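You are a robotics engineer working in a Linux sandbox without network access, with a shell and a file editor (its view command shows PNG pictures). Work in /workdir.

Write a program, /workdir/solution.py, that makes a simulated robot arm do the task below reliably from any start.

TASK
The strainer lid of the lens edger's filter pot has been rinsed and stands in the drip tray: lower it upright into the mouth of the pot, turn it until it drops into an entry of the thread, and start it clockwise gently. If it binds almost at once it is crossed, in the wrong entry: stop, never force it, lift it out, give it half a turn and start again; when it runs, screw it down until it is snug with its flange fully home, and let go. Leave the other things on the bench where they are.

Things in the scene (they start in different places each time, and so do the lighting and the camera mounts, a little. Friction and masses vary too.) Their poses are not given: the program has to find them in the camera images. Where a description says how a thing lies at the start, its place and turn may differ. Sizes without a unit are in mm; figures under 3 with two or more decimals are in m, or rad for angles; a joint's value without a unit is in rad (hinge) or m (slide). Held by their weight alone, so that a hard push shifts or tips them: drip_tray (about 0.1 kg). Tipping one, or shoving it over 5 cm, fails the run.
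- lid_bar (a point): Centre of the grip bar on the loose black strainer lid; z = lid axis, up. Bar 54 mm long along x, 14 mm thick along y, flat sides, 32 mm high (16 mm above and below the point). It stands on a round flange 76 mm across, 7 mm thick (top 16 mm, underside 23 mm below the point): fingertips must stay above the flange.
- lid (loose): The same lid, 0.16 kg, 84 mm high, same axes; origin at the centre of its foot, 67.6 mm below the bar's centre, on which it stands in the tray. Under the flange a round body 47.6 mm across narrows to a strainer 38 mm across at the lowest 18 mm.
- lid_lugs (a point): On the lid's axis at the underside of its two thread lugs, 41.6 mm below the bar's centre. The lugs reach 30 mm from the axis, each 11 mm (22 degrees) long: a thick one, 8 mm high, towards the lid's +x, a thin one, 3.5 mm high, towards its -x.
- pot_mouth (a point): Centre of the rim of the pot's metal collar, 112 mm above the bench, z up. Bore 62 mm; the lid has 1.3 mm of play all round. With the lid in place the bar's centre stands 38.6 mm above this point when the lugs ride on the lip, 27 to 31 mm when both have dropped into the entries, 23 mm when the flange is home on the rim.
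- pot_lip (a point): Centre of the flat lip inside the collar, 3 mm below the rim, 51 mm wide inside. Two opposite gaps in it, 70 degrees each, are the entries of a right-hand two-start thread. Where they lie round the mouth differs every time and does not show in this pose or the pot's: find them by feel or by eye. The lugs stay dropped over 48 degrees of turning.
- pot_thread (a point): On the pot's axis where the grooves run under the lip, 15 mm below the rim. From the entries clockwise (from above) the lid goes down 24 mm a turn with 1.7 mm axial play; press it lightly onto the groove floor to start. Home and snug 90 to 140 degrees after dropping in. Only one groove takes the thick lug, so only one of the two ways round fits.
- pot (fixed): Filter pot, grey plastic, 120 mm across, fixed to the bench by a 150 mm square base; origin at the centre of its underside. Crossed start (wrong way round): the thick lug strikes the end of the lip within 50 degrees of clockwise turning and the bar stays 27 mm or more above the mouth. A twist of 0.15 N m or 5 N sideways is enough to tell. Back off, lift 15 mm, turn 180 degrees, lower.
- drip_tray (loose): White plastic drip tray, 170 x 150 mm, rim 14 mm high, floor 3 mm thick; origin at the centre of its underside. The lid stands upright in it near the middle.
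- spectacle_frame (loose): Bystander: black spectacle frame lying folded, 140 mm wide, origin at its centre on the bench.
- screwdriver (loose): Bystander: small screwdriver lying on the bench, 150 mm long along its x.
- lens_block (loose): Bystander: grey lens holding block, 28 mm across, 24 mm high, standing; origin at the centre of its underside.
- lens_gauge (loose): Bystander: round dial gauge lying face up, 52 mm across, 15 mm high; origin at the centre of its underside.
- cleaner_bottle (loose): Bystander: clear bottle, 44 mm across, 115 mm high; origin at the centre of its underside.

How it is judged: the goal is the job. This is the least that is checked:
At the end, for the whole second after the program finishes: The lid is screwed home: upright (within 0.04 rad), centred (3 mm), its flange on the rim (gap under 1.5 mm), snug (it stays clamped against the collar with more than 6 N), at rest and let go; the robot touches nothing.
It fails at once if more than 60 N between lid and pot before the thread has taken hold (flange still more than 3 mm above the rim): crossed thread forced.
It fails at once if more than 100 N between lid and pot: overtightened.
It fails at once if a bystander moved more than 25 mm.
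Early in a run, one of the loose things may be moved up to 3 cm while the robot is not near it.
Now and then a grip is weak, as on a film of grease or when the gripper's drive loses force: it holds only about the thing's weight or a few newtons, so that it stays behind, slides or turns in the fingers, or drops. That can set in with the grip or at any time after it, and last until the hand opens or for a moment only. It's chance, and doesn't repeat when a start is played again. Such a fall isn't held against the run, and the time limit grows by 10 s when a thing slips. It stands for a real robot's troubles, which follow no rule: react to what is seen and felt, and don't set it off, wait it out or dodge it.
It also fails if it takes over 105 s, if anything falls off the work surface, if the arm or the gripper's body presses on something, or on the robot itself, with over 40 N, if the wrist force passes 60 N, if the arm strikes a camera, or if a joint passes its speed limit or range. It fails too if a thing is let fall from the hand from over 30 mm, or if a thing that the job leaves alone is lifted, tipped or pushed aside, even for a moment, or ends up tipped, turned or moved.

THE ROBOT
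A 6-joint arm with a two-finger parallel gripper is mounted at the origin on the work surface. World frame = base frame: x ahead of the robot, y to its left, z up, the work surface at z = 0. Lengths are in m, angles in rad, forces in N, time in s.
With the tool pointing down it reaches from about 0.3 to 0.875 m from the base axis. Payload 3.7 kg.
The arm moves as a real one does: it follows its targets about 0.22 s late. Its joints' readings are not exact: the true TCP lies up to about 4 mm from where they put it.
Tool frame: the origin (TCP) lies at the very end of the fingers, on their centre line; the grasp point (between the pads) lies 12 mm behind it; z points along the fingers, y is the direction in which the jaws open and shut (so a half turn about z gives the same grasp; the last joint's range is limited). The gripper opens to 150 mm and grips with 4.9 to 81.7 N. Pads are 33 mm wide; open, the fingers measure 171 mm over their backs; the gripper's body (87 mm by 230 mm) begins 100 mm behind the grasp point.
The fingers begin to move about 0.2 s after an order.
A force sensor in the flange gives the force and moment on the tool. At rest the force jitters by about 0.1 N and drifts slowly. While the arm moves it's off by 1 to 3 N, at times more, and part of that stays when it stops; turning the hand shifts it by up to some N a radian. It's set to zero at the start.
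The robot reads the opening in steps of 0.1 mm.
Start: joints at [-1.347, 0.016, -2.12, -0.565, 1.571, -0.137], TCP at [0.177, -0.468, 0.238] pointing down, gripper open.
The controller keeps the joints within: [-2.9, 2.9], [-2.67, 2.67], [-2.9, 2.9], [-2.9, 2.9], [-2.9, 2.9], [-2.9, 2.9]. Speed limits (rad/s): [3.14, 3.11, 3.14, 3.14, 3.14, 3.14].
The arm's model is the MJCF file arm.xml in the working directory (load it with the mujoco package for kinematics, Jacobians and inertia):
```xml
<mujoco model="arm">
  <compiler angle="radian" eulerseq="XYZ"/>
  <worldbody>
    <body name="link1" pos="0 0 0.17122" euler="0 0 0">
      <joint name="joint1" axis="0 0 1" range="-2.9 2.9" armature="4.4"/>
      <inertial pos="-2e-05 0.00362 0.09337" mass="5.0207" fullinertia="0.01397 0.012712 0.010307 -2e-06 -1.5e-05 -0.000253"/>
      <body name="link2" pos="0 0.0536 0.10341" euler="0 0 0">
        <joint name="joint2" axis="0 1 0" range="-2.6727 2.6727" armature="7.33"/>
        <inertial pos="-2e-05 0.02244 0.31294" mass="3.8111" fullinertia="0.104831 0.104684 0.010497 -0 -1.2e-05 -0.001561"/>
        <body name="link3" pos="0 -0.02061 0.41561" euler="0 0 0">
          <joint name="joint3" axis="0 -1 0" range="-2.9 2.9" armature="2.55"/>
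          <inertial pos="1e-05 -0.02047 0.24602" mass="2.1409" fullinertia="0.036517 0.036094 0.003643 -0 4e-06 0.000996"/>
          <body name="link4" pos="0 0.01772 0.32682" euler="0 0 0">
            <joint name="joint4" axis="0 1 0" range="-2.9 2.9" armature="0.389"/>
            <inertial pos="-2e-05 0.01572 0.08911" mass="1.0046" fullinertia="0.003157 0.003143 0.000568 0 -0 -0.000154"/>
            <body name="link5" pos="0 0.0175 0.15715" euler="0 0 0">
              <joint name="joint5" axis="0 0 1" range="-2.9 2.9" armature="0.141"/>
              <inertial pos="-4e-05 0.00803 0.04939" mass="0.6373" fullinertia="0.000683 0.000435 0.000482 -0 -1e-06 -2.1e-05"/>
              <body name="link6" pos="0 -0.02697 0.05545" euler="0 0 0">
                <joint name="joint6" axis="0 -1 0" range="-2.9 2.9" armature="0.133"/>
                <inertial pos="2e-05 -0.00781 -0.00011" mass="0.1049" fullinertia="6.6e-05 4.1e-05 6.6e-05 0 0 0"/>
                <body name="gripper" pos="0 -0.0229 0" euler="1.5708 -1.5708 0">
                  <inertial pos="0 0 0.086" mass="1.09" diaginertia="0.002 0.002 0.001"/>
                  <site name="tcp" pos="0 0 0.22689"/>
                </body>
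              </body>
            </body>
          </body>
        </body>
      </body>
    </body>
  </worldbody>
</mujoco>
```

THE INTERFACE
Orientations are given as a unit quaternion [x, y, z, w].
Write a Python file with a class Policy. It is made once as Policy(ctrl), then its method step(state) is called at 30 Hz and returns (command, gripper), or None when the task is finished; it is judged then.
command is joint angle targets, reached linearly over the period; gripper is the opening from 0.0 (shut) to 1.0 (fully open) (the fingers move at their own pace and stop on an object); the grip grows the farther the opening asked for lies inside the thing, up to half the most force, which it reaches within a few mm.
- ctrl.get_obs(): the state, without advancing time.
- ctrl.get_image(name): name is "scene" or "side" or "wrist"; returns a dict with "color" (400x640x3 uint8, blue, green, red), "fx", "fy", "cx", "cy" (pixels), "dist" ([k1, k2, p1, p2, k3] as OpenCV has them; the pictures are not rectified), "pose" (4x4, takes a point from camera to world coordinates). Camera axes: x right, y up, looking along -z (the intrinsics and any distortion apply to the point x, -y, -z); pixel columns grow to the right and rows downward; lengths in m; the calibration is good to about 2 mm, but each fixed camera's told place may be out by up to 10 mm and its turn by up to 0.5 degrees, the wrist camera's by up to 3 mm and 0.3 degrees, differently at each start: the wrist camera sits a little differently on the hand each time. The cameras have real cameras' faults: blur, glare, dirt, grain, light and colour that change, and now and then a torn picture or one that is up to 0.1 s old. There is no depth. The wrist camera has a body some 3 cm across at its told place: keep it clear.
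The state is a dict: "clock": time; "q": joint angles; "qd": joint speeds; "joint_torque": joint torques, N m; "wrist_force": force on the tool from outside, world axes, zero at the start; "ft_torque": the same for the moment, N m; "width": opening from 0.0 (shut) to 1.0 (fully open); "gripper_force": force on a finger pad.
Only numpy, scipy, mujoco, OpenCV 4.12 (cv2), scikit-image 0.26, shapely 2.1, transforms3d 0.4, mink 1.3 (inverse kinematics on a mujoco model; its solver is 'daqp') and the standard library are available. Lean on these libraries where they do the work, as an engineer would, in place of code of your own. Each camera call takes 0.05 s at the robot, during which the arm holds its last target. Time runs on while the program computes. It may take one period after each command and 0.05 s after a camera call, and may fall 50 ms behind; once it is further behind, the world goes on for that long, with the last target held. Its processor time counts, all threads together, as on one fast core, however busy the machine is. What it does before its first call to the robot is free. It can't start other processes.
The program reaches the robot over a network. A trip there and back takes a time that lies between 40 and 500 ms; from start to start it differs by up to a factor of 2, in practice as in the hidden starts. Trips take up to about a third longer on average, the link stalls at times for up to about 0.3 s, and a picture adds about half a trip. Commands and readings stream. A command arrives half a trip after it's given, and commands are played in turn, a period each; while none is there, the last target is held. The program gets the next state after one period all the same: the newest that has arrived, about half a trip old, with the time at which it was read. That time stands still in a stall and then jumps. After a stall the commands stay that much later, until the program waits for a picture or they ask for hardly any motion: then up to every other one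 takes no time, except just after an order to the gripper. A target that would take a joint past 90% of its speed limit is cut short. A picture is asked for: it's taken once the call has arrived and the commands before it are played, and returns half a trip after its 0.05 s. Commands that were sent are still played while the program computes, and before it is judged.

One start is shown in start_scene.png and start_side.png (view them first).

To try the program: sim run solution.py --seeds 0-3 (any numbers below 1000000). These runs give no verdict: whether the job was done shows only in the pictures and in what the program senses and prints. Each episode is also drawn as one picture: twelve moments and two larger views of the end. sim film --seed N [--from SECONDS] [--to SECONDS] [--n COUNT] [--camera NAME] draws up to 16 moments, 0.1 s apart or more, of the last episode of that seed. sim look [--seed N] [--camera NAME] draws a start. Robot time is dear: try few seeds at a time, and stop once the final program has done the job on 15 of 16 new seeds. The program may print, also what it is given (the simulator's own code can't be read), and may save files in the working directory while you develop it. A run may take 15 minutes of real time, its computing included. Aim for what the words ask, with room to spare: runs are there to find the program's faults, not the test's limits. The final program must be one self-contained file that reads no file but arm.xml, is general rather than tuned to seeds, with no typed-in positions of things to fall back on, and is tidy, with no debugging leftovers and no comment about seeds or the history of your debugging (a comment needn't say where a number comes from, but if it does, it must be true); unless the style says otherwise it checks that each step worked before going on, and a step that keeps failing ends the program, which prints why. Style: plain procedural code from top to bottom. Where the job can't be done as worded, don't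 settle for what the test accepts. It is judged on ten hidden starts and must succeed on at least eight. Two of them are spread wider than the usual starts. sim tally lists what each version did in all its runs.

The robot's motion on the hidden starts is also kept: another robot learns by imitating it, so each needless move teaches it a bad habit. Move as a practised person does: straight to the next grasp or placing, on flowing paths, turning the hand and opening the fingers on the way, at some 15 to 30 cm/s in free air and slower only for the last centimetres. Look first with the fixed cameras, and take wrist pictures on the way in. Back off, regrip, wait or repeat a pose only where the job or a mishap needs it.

View /workdir/start_scene.png

View /workdir/start_side.png

```bash
cd /workdir; ls -la; cat arm.xml; sim --help; sim run --help; sim look --help; sim film --help; nproc
```

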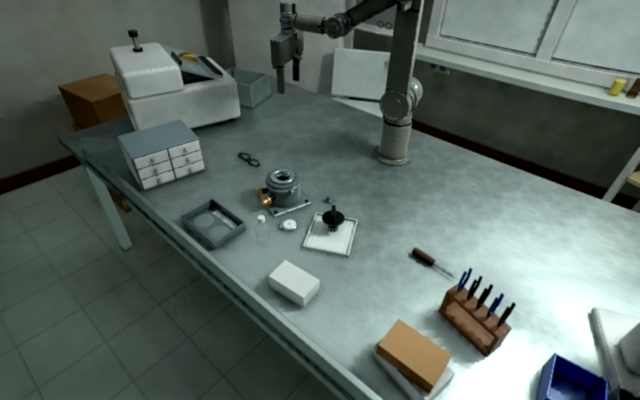

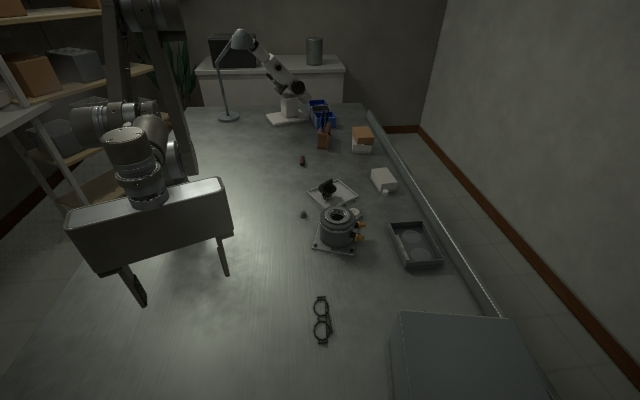

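```text
total 580
drwxr-xr-x  3 agent agent   4096 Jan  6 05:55 .
drwxr-xr-x 23 root  root    4096 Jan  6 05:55 ..
-rw-r--r--  1 agent agent   2086 Jan  1  1970 arm.xml
drwxr-xr-x  2 agent agent   4096 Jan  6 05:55 pics
-rw-r--r--  1 agent agent 313552 Jan  1  1970 start_scene.png
-rw-r--r--  1 agent agent 258831 Jan  1  1970 start_side.png
<mujoco model="arm">
  <compiler angle="radian" eulerseq="XYZ"/>
  <worldbody>
    <body name="link1" pos="0 0 0.17122" euler="0 0 0">
      <joint name="joint1" axis="0 0 1" range="-2.9 2.9" armature="4.4"/>
      <inertial pos="-2e-05 0.00362 0.09337" mass="5.0207" fullinertia="0.01397 0.012712 0.010307 -2e-06 -1.5e-05 -0.000253"/>
      <body name="link2" pos="0 0.0536 0.10341" euler="0 0 0">
        <joint name="joint2" axis="0 1 0" range="-2.6727 2.6727" armature="7.33"/>
        <inertial pos="-2e-05 0.02244 0.31294" mass="3.8111" fullinertia="0.104831 0.104684 0.010497 -0 -1.2e-05 -0.001561"/>
        <body name="link3" pos="0 -0.02061 0.41561" euler="0 0 0">
          <joint name="joint3" axis="0 -1 0" range="-2.9 2.9" armature="2.55"/>
          <inertial pos="1e-05 -0.02047 0.24602" mass="2.1409" fullinertia="0.036517 0.036094 0.003643 -0 4e-06 0.000996"/>
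          <body name="link4" pos="0 0.01772 0.32682" euler="0 0 0">
            <joint name="joint4" axis="0 1 0" range="-2.9 2.9" armature="0.389"/>
            <inertial pos="-2e-05 0.01572 0.08911" mass="1.0046" fullinertia="0.003157 0.003143 0.000568 0 -0 -0.000154"/>
            <body name="link5" pos="0 0.0175 0.15715" euler="0 0 0">
              <joint name="joint5" axis="0 0 1" range="-2.9 2.9" armature="0.141"/>
              <inertial pos="-4e-05 0.00803 0.04939" mass="0.6373" fullinertia="0.000683 0.000435 0.000482 -0 -1e-06 -2.1e-05"/>
              <body name="link6" pos="0 -0.02697 0.05545" euler="0 0 0">
                <joint name="joint6" axis="0 -1 0" range="-2.9 2.9" armature="0.133"/>
                <inertial pos="2e-05 -0.00781 -0.00011" mass="0.1049" fullinertia="6.6e-05 4.1e-05 6.6e-05 0 0 0"/>
                <body name="gripper" pos="0 -0.0229 0" euler="1.5708 -1.5708 0">
                  <inertial pos="0 0 0.086" mass="1.09" diaginertia="0.002 0.002 0.001"/>
                  <site name="tcp" pos="0 0 0.22689"/>
                </body>
              </body>
            </body>
          </body>
        </body>
      </body>
    </body>
  </worldbody>
</mujoco>usage: sim [-h] {run,look,film,tally} ...

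positional arguments:
  {run,look,film,tally}

options:
  -h, --help            show this help message and exit
usage: sim run [-h] [--seeds SEEDS] [--film] program

positional arguments:
  program

options:
  -h, --help     show this help message and exit
  --seeds SEEDS
  --film
usage: sim look [-h] [--seed SEED] [--camera CAMERA]

options:
  -h, --help       show this help message and exit
  --seed SEED
  --camera CAMERA
usage: sim film [-h] [--seed SEED] [--from START] [--to STOP] [--n N]
                [--camera CAMERA]

options:
  -h, --help       show this help message and exit
  --seed SEED
  --from START
  --to STOP
  --n N
  --camera CAMERA
4
```

```bash
cd /workdir; for s in 0 1 2 3; do for c in scene side wrist; do sim look --seed $s --camera $c; done; done; ls pics; sim tally; python -V
```

```text
picture: /workdir/pics/look_1.png
picture: /workdir/pics/look_2.png
picture: /workdir/pics/look_3.png
picture: /workdir/pics/look_4.png
picture: /workdir/pics/look_5.png
picture: /workdir/pics/look_6.png
picture: /workdir/pics/look_7.png
picture: /workdir/pics/look_8.png
picture: /workdir/pics/look_9.png
picture: /workdir/pics/look_10.png
picture: /workdir/pics/look_11.png
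picture: /workdir/pics/look_12.png
look_1.png
look_10.png
look_11.png
look_12.png
look_2.png
look_3.png
look_4.png
look_5.png
look_6.png
look_7.png
look_8.png
look_9.png
no runs yet
Python 3.13.15
```

```bash
cd /workdir; python -c "
import cv2,numpy as np
ims=[cv2.imread(f'pics/look_{i}.png') for i in range(1,13)]
print([i.shape for i in ims])
cv2.imwrite('m.png',np.vstack([np.hstack(ims[3*k:3*k+3]) for k in range(4)]))"
```

View /workdir/m.png

```text
[(400, 640, 3), (400, 640, 3), (400, 640, 3), (400, 640, 3), (400, 640, 3), (400, 640, 3), (400, 640, 3), (400, 640, 3), (400, 640, 3), (400, 640, 3), (400, 640, 3), (400, 640, 3)]
```

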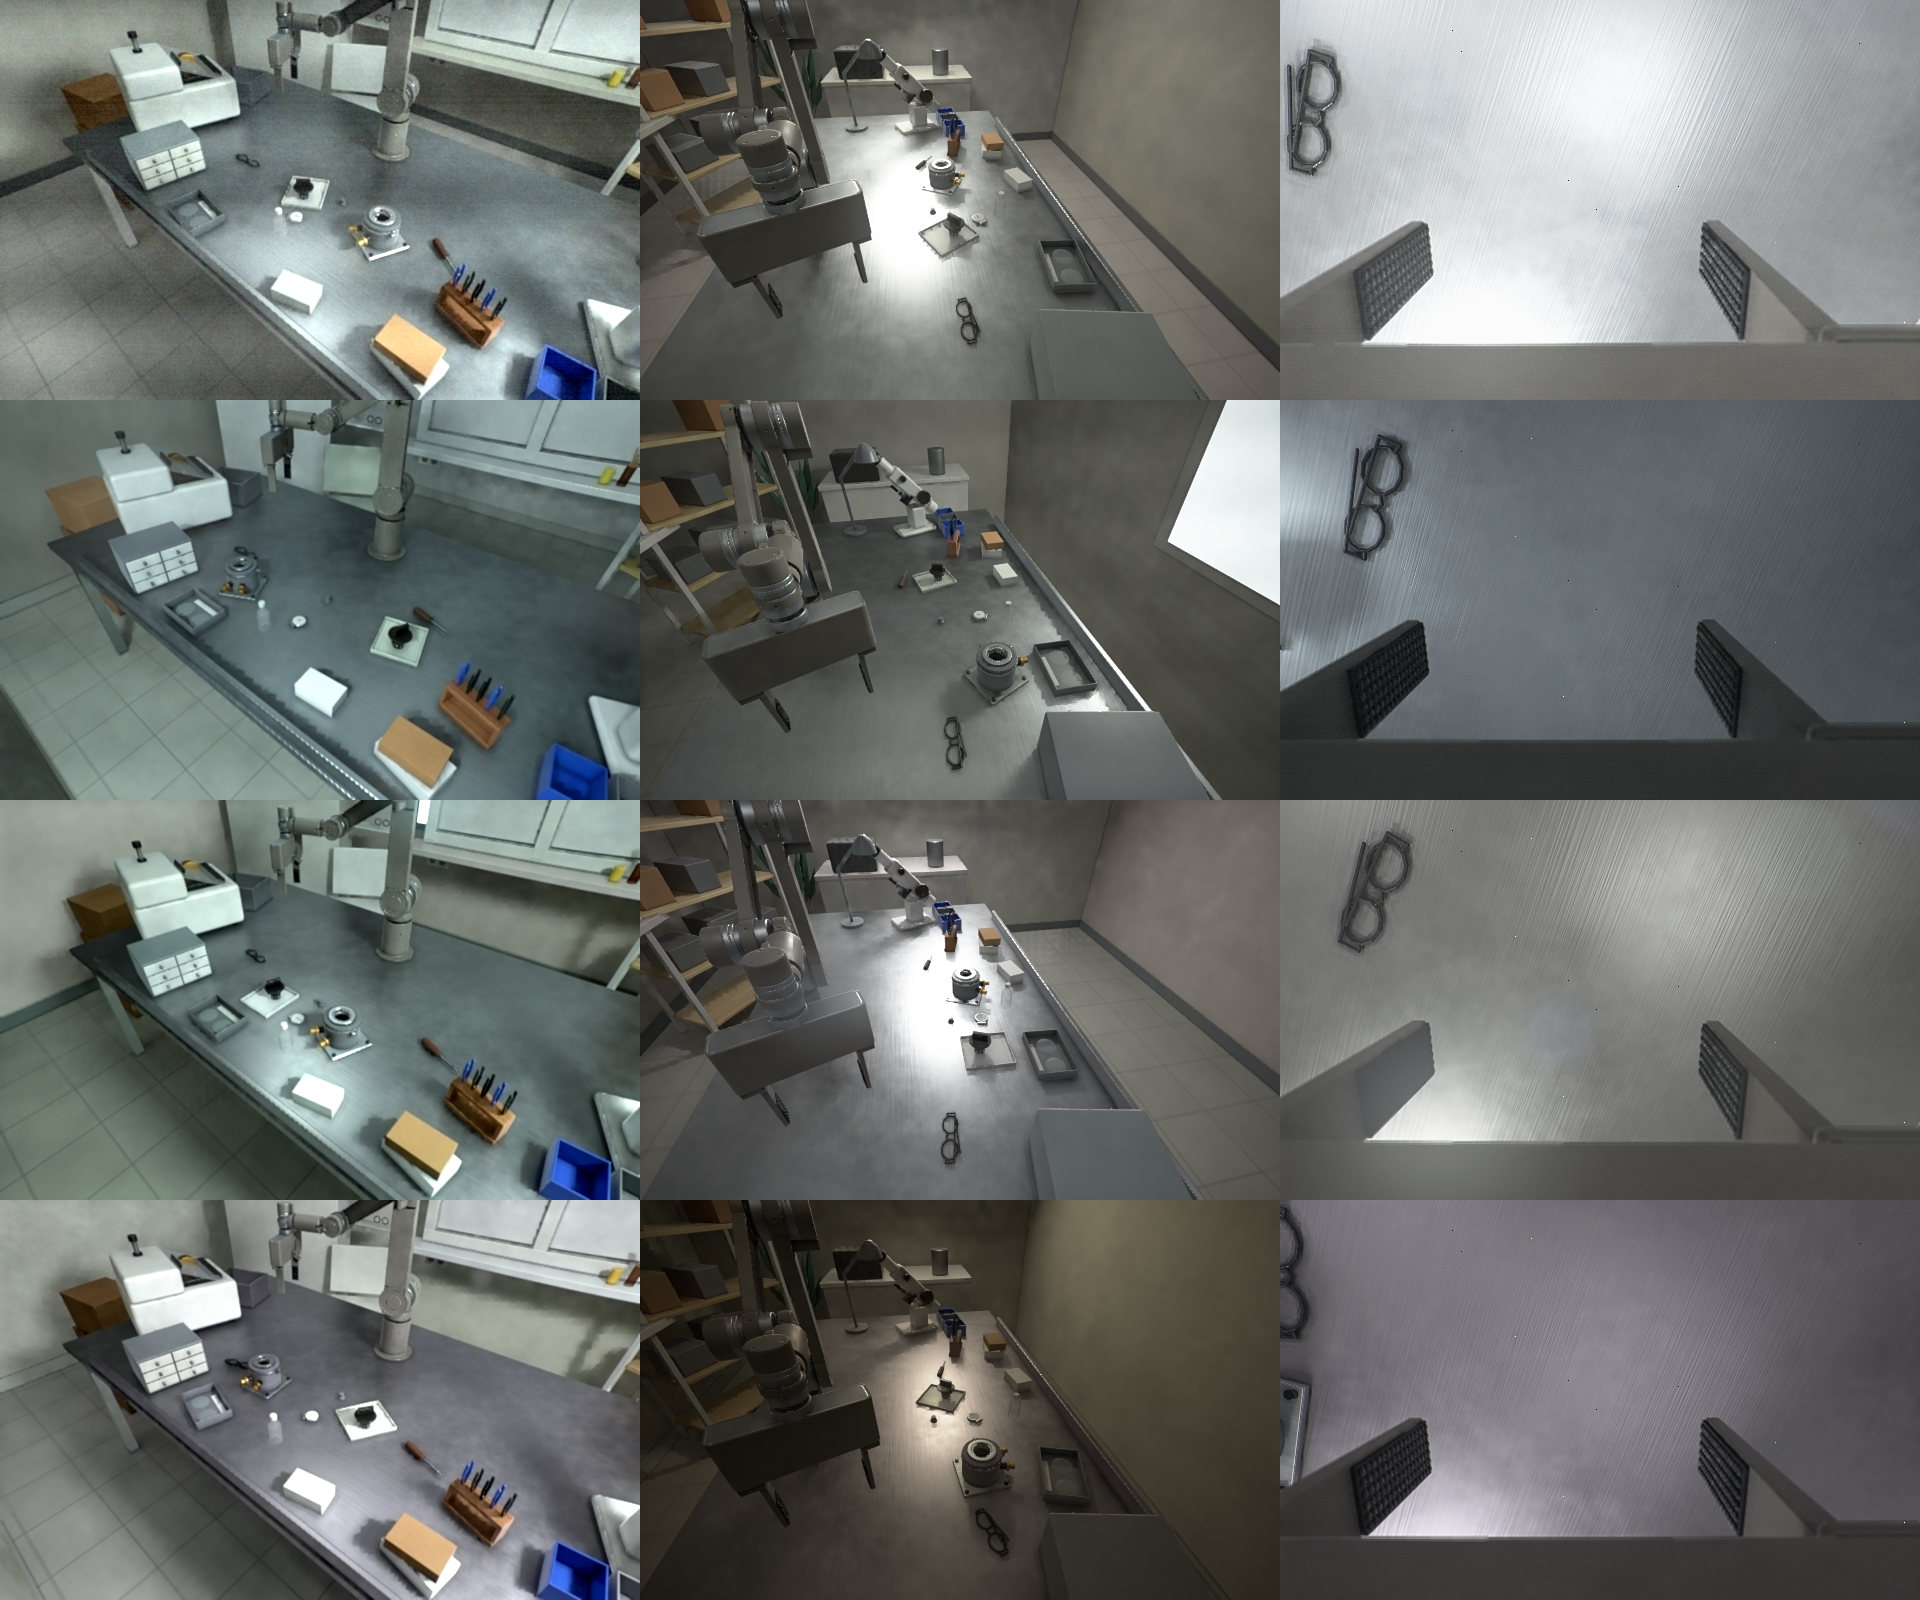

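```bash
cd /workdir; mkdir -p data; cat > probe0.py <<'E'
import numpy as np, pickle, time, os
class Policy:
    def __init__(s, ctrl):
        s.c=ctrl
        d={'obs':ctrl.get_obs()}
        for n in ('scene','side','wrist'):
            d[n]=ctrl.get_image(n); print(n, ctrl.get_obs()['clock'])
        k=len([f for f in os.listdir('data') if f.startswith('s_')])
        pickle.dump(d,open(f'data/s_{time.time_ns()}.pkl','wb'))
        np.set_printoptions(precision=4,suppress=True)
        if k==0:
          print(d['obs'])
          for n in ('scene','side','wrist'):
            print(n,{k:v for k,v in d[n].items() if k!='color'})
    def step(s,st): return None
E
time sim run probe0.py --seeds 0-1; ls data pics
```

```text
seed 0: ran (2.02 s)
  peaks (forces smoothed over 0.04 s; joint_speed as a share of its limit): {'wrist_N': 0.02, 'joint_speed': 0.0}
  printed:
    scene 0.1667
    side 0.4083
    wrist 0.6333
seed 1: ran (1.9 s)
  peaks (forces smoothed over 0.04 s; joint_speed as a share of its limit): {'wrist_N': 0.02, 'joint_speed': 0.0}
  printed:
    scene 0.15
    side 0.3167
    wrist 0.55
    {'clock': 0.0, 'q': array([-1.3468,  0.0164, -2.1205, -0.5643,  1.5708, -0.1368]), 'qd': array([-0.0003,  0.0003, -0.0017,  0.0005,  0.0019,  0.0012]), 'joint_torque': array([  0.0273, -17.1889,  16.8093,  -4.7919,   0.0198,   0.0244]), 'wrist_force': array([0., 0., 0.]), 'ft_torque': array([0.0133, 0.0089, 0.005 ]), 'gripper_force': 0.0, 'width': 0.9998533333333334}
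    scene {'fx': 356.4222222222222, 'fy': 356.4222222222222, 'cx': 319.5, 'cy': 199.5, 'dist': array([-0.05,  0.06,  0.  ,  0.  ,  0.  ]), 'pose': array([[-0.6373, -0.4907,  0.5942,  1.2568],
           [ 0.7706, -0.4133,  0.4852,  0.6401],
           [ 0.0075,  0.7671,  0.6415,  0.8463],
           [ 0.    ,  0.    ,  0.    ,  1.    ]])}
    side {'fx': 293.11111111111114, 'fy': 293.11111111111114, 'cx': 323.3666666666667, 'cy': 195.91111111111113, 'dist': array([0., 0., 0., 0., 0.]), 'pose': array([[ 0.9813,  0.1314, -0.1409,  0.3901],
           [-0.1911,  0.573 , -0.7969, -0.8709],
           [-0.024 ,  0.8089,  0.5874,  0.7599],
           [ 0.    ,  0.    ,  0.    ,  1.    ]])}
    wrist {'fx': 391.67, 'fy': 391.2, 'cx': 319.6, 'cy': 199.11, 'dist': array([-0.054 ,  0.0618,  0.    ,  0.0007, -0.0205]), 'pose': array([[-0.9356,  0.3434,  0.0821,  0.1838],
           [-0.3531, -0.9091, -0.2209, -0.5468],
           [-0.0012, -0.2357,  0.9718,  0.4436],
           [ 0.    ,  0.    ,  0.    ,  1.    ]])}
2 run
data:
s_1799215018979118403.pkl
s_1799215019400266449.pkl

pics:
look_1.png
look_10.png
look_11.png
look_12.png
look_2.png
look_3.png
look_4.png
look_5.png
look_6.png
look_7.png
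look_8.png
look_9.png

real	0m3.519s
user	0m0.037s
sys	0m0.004s
```

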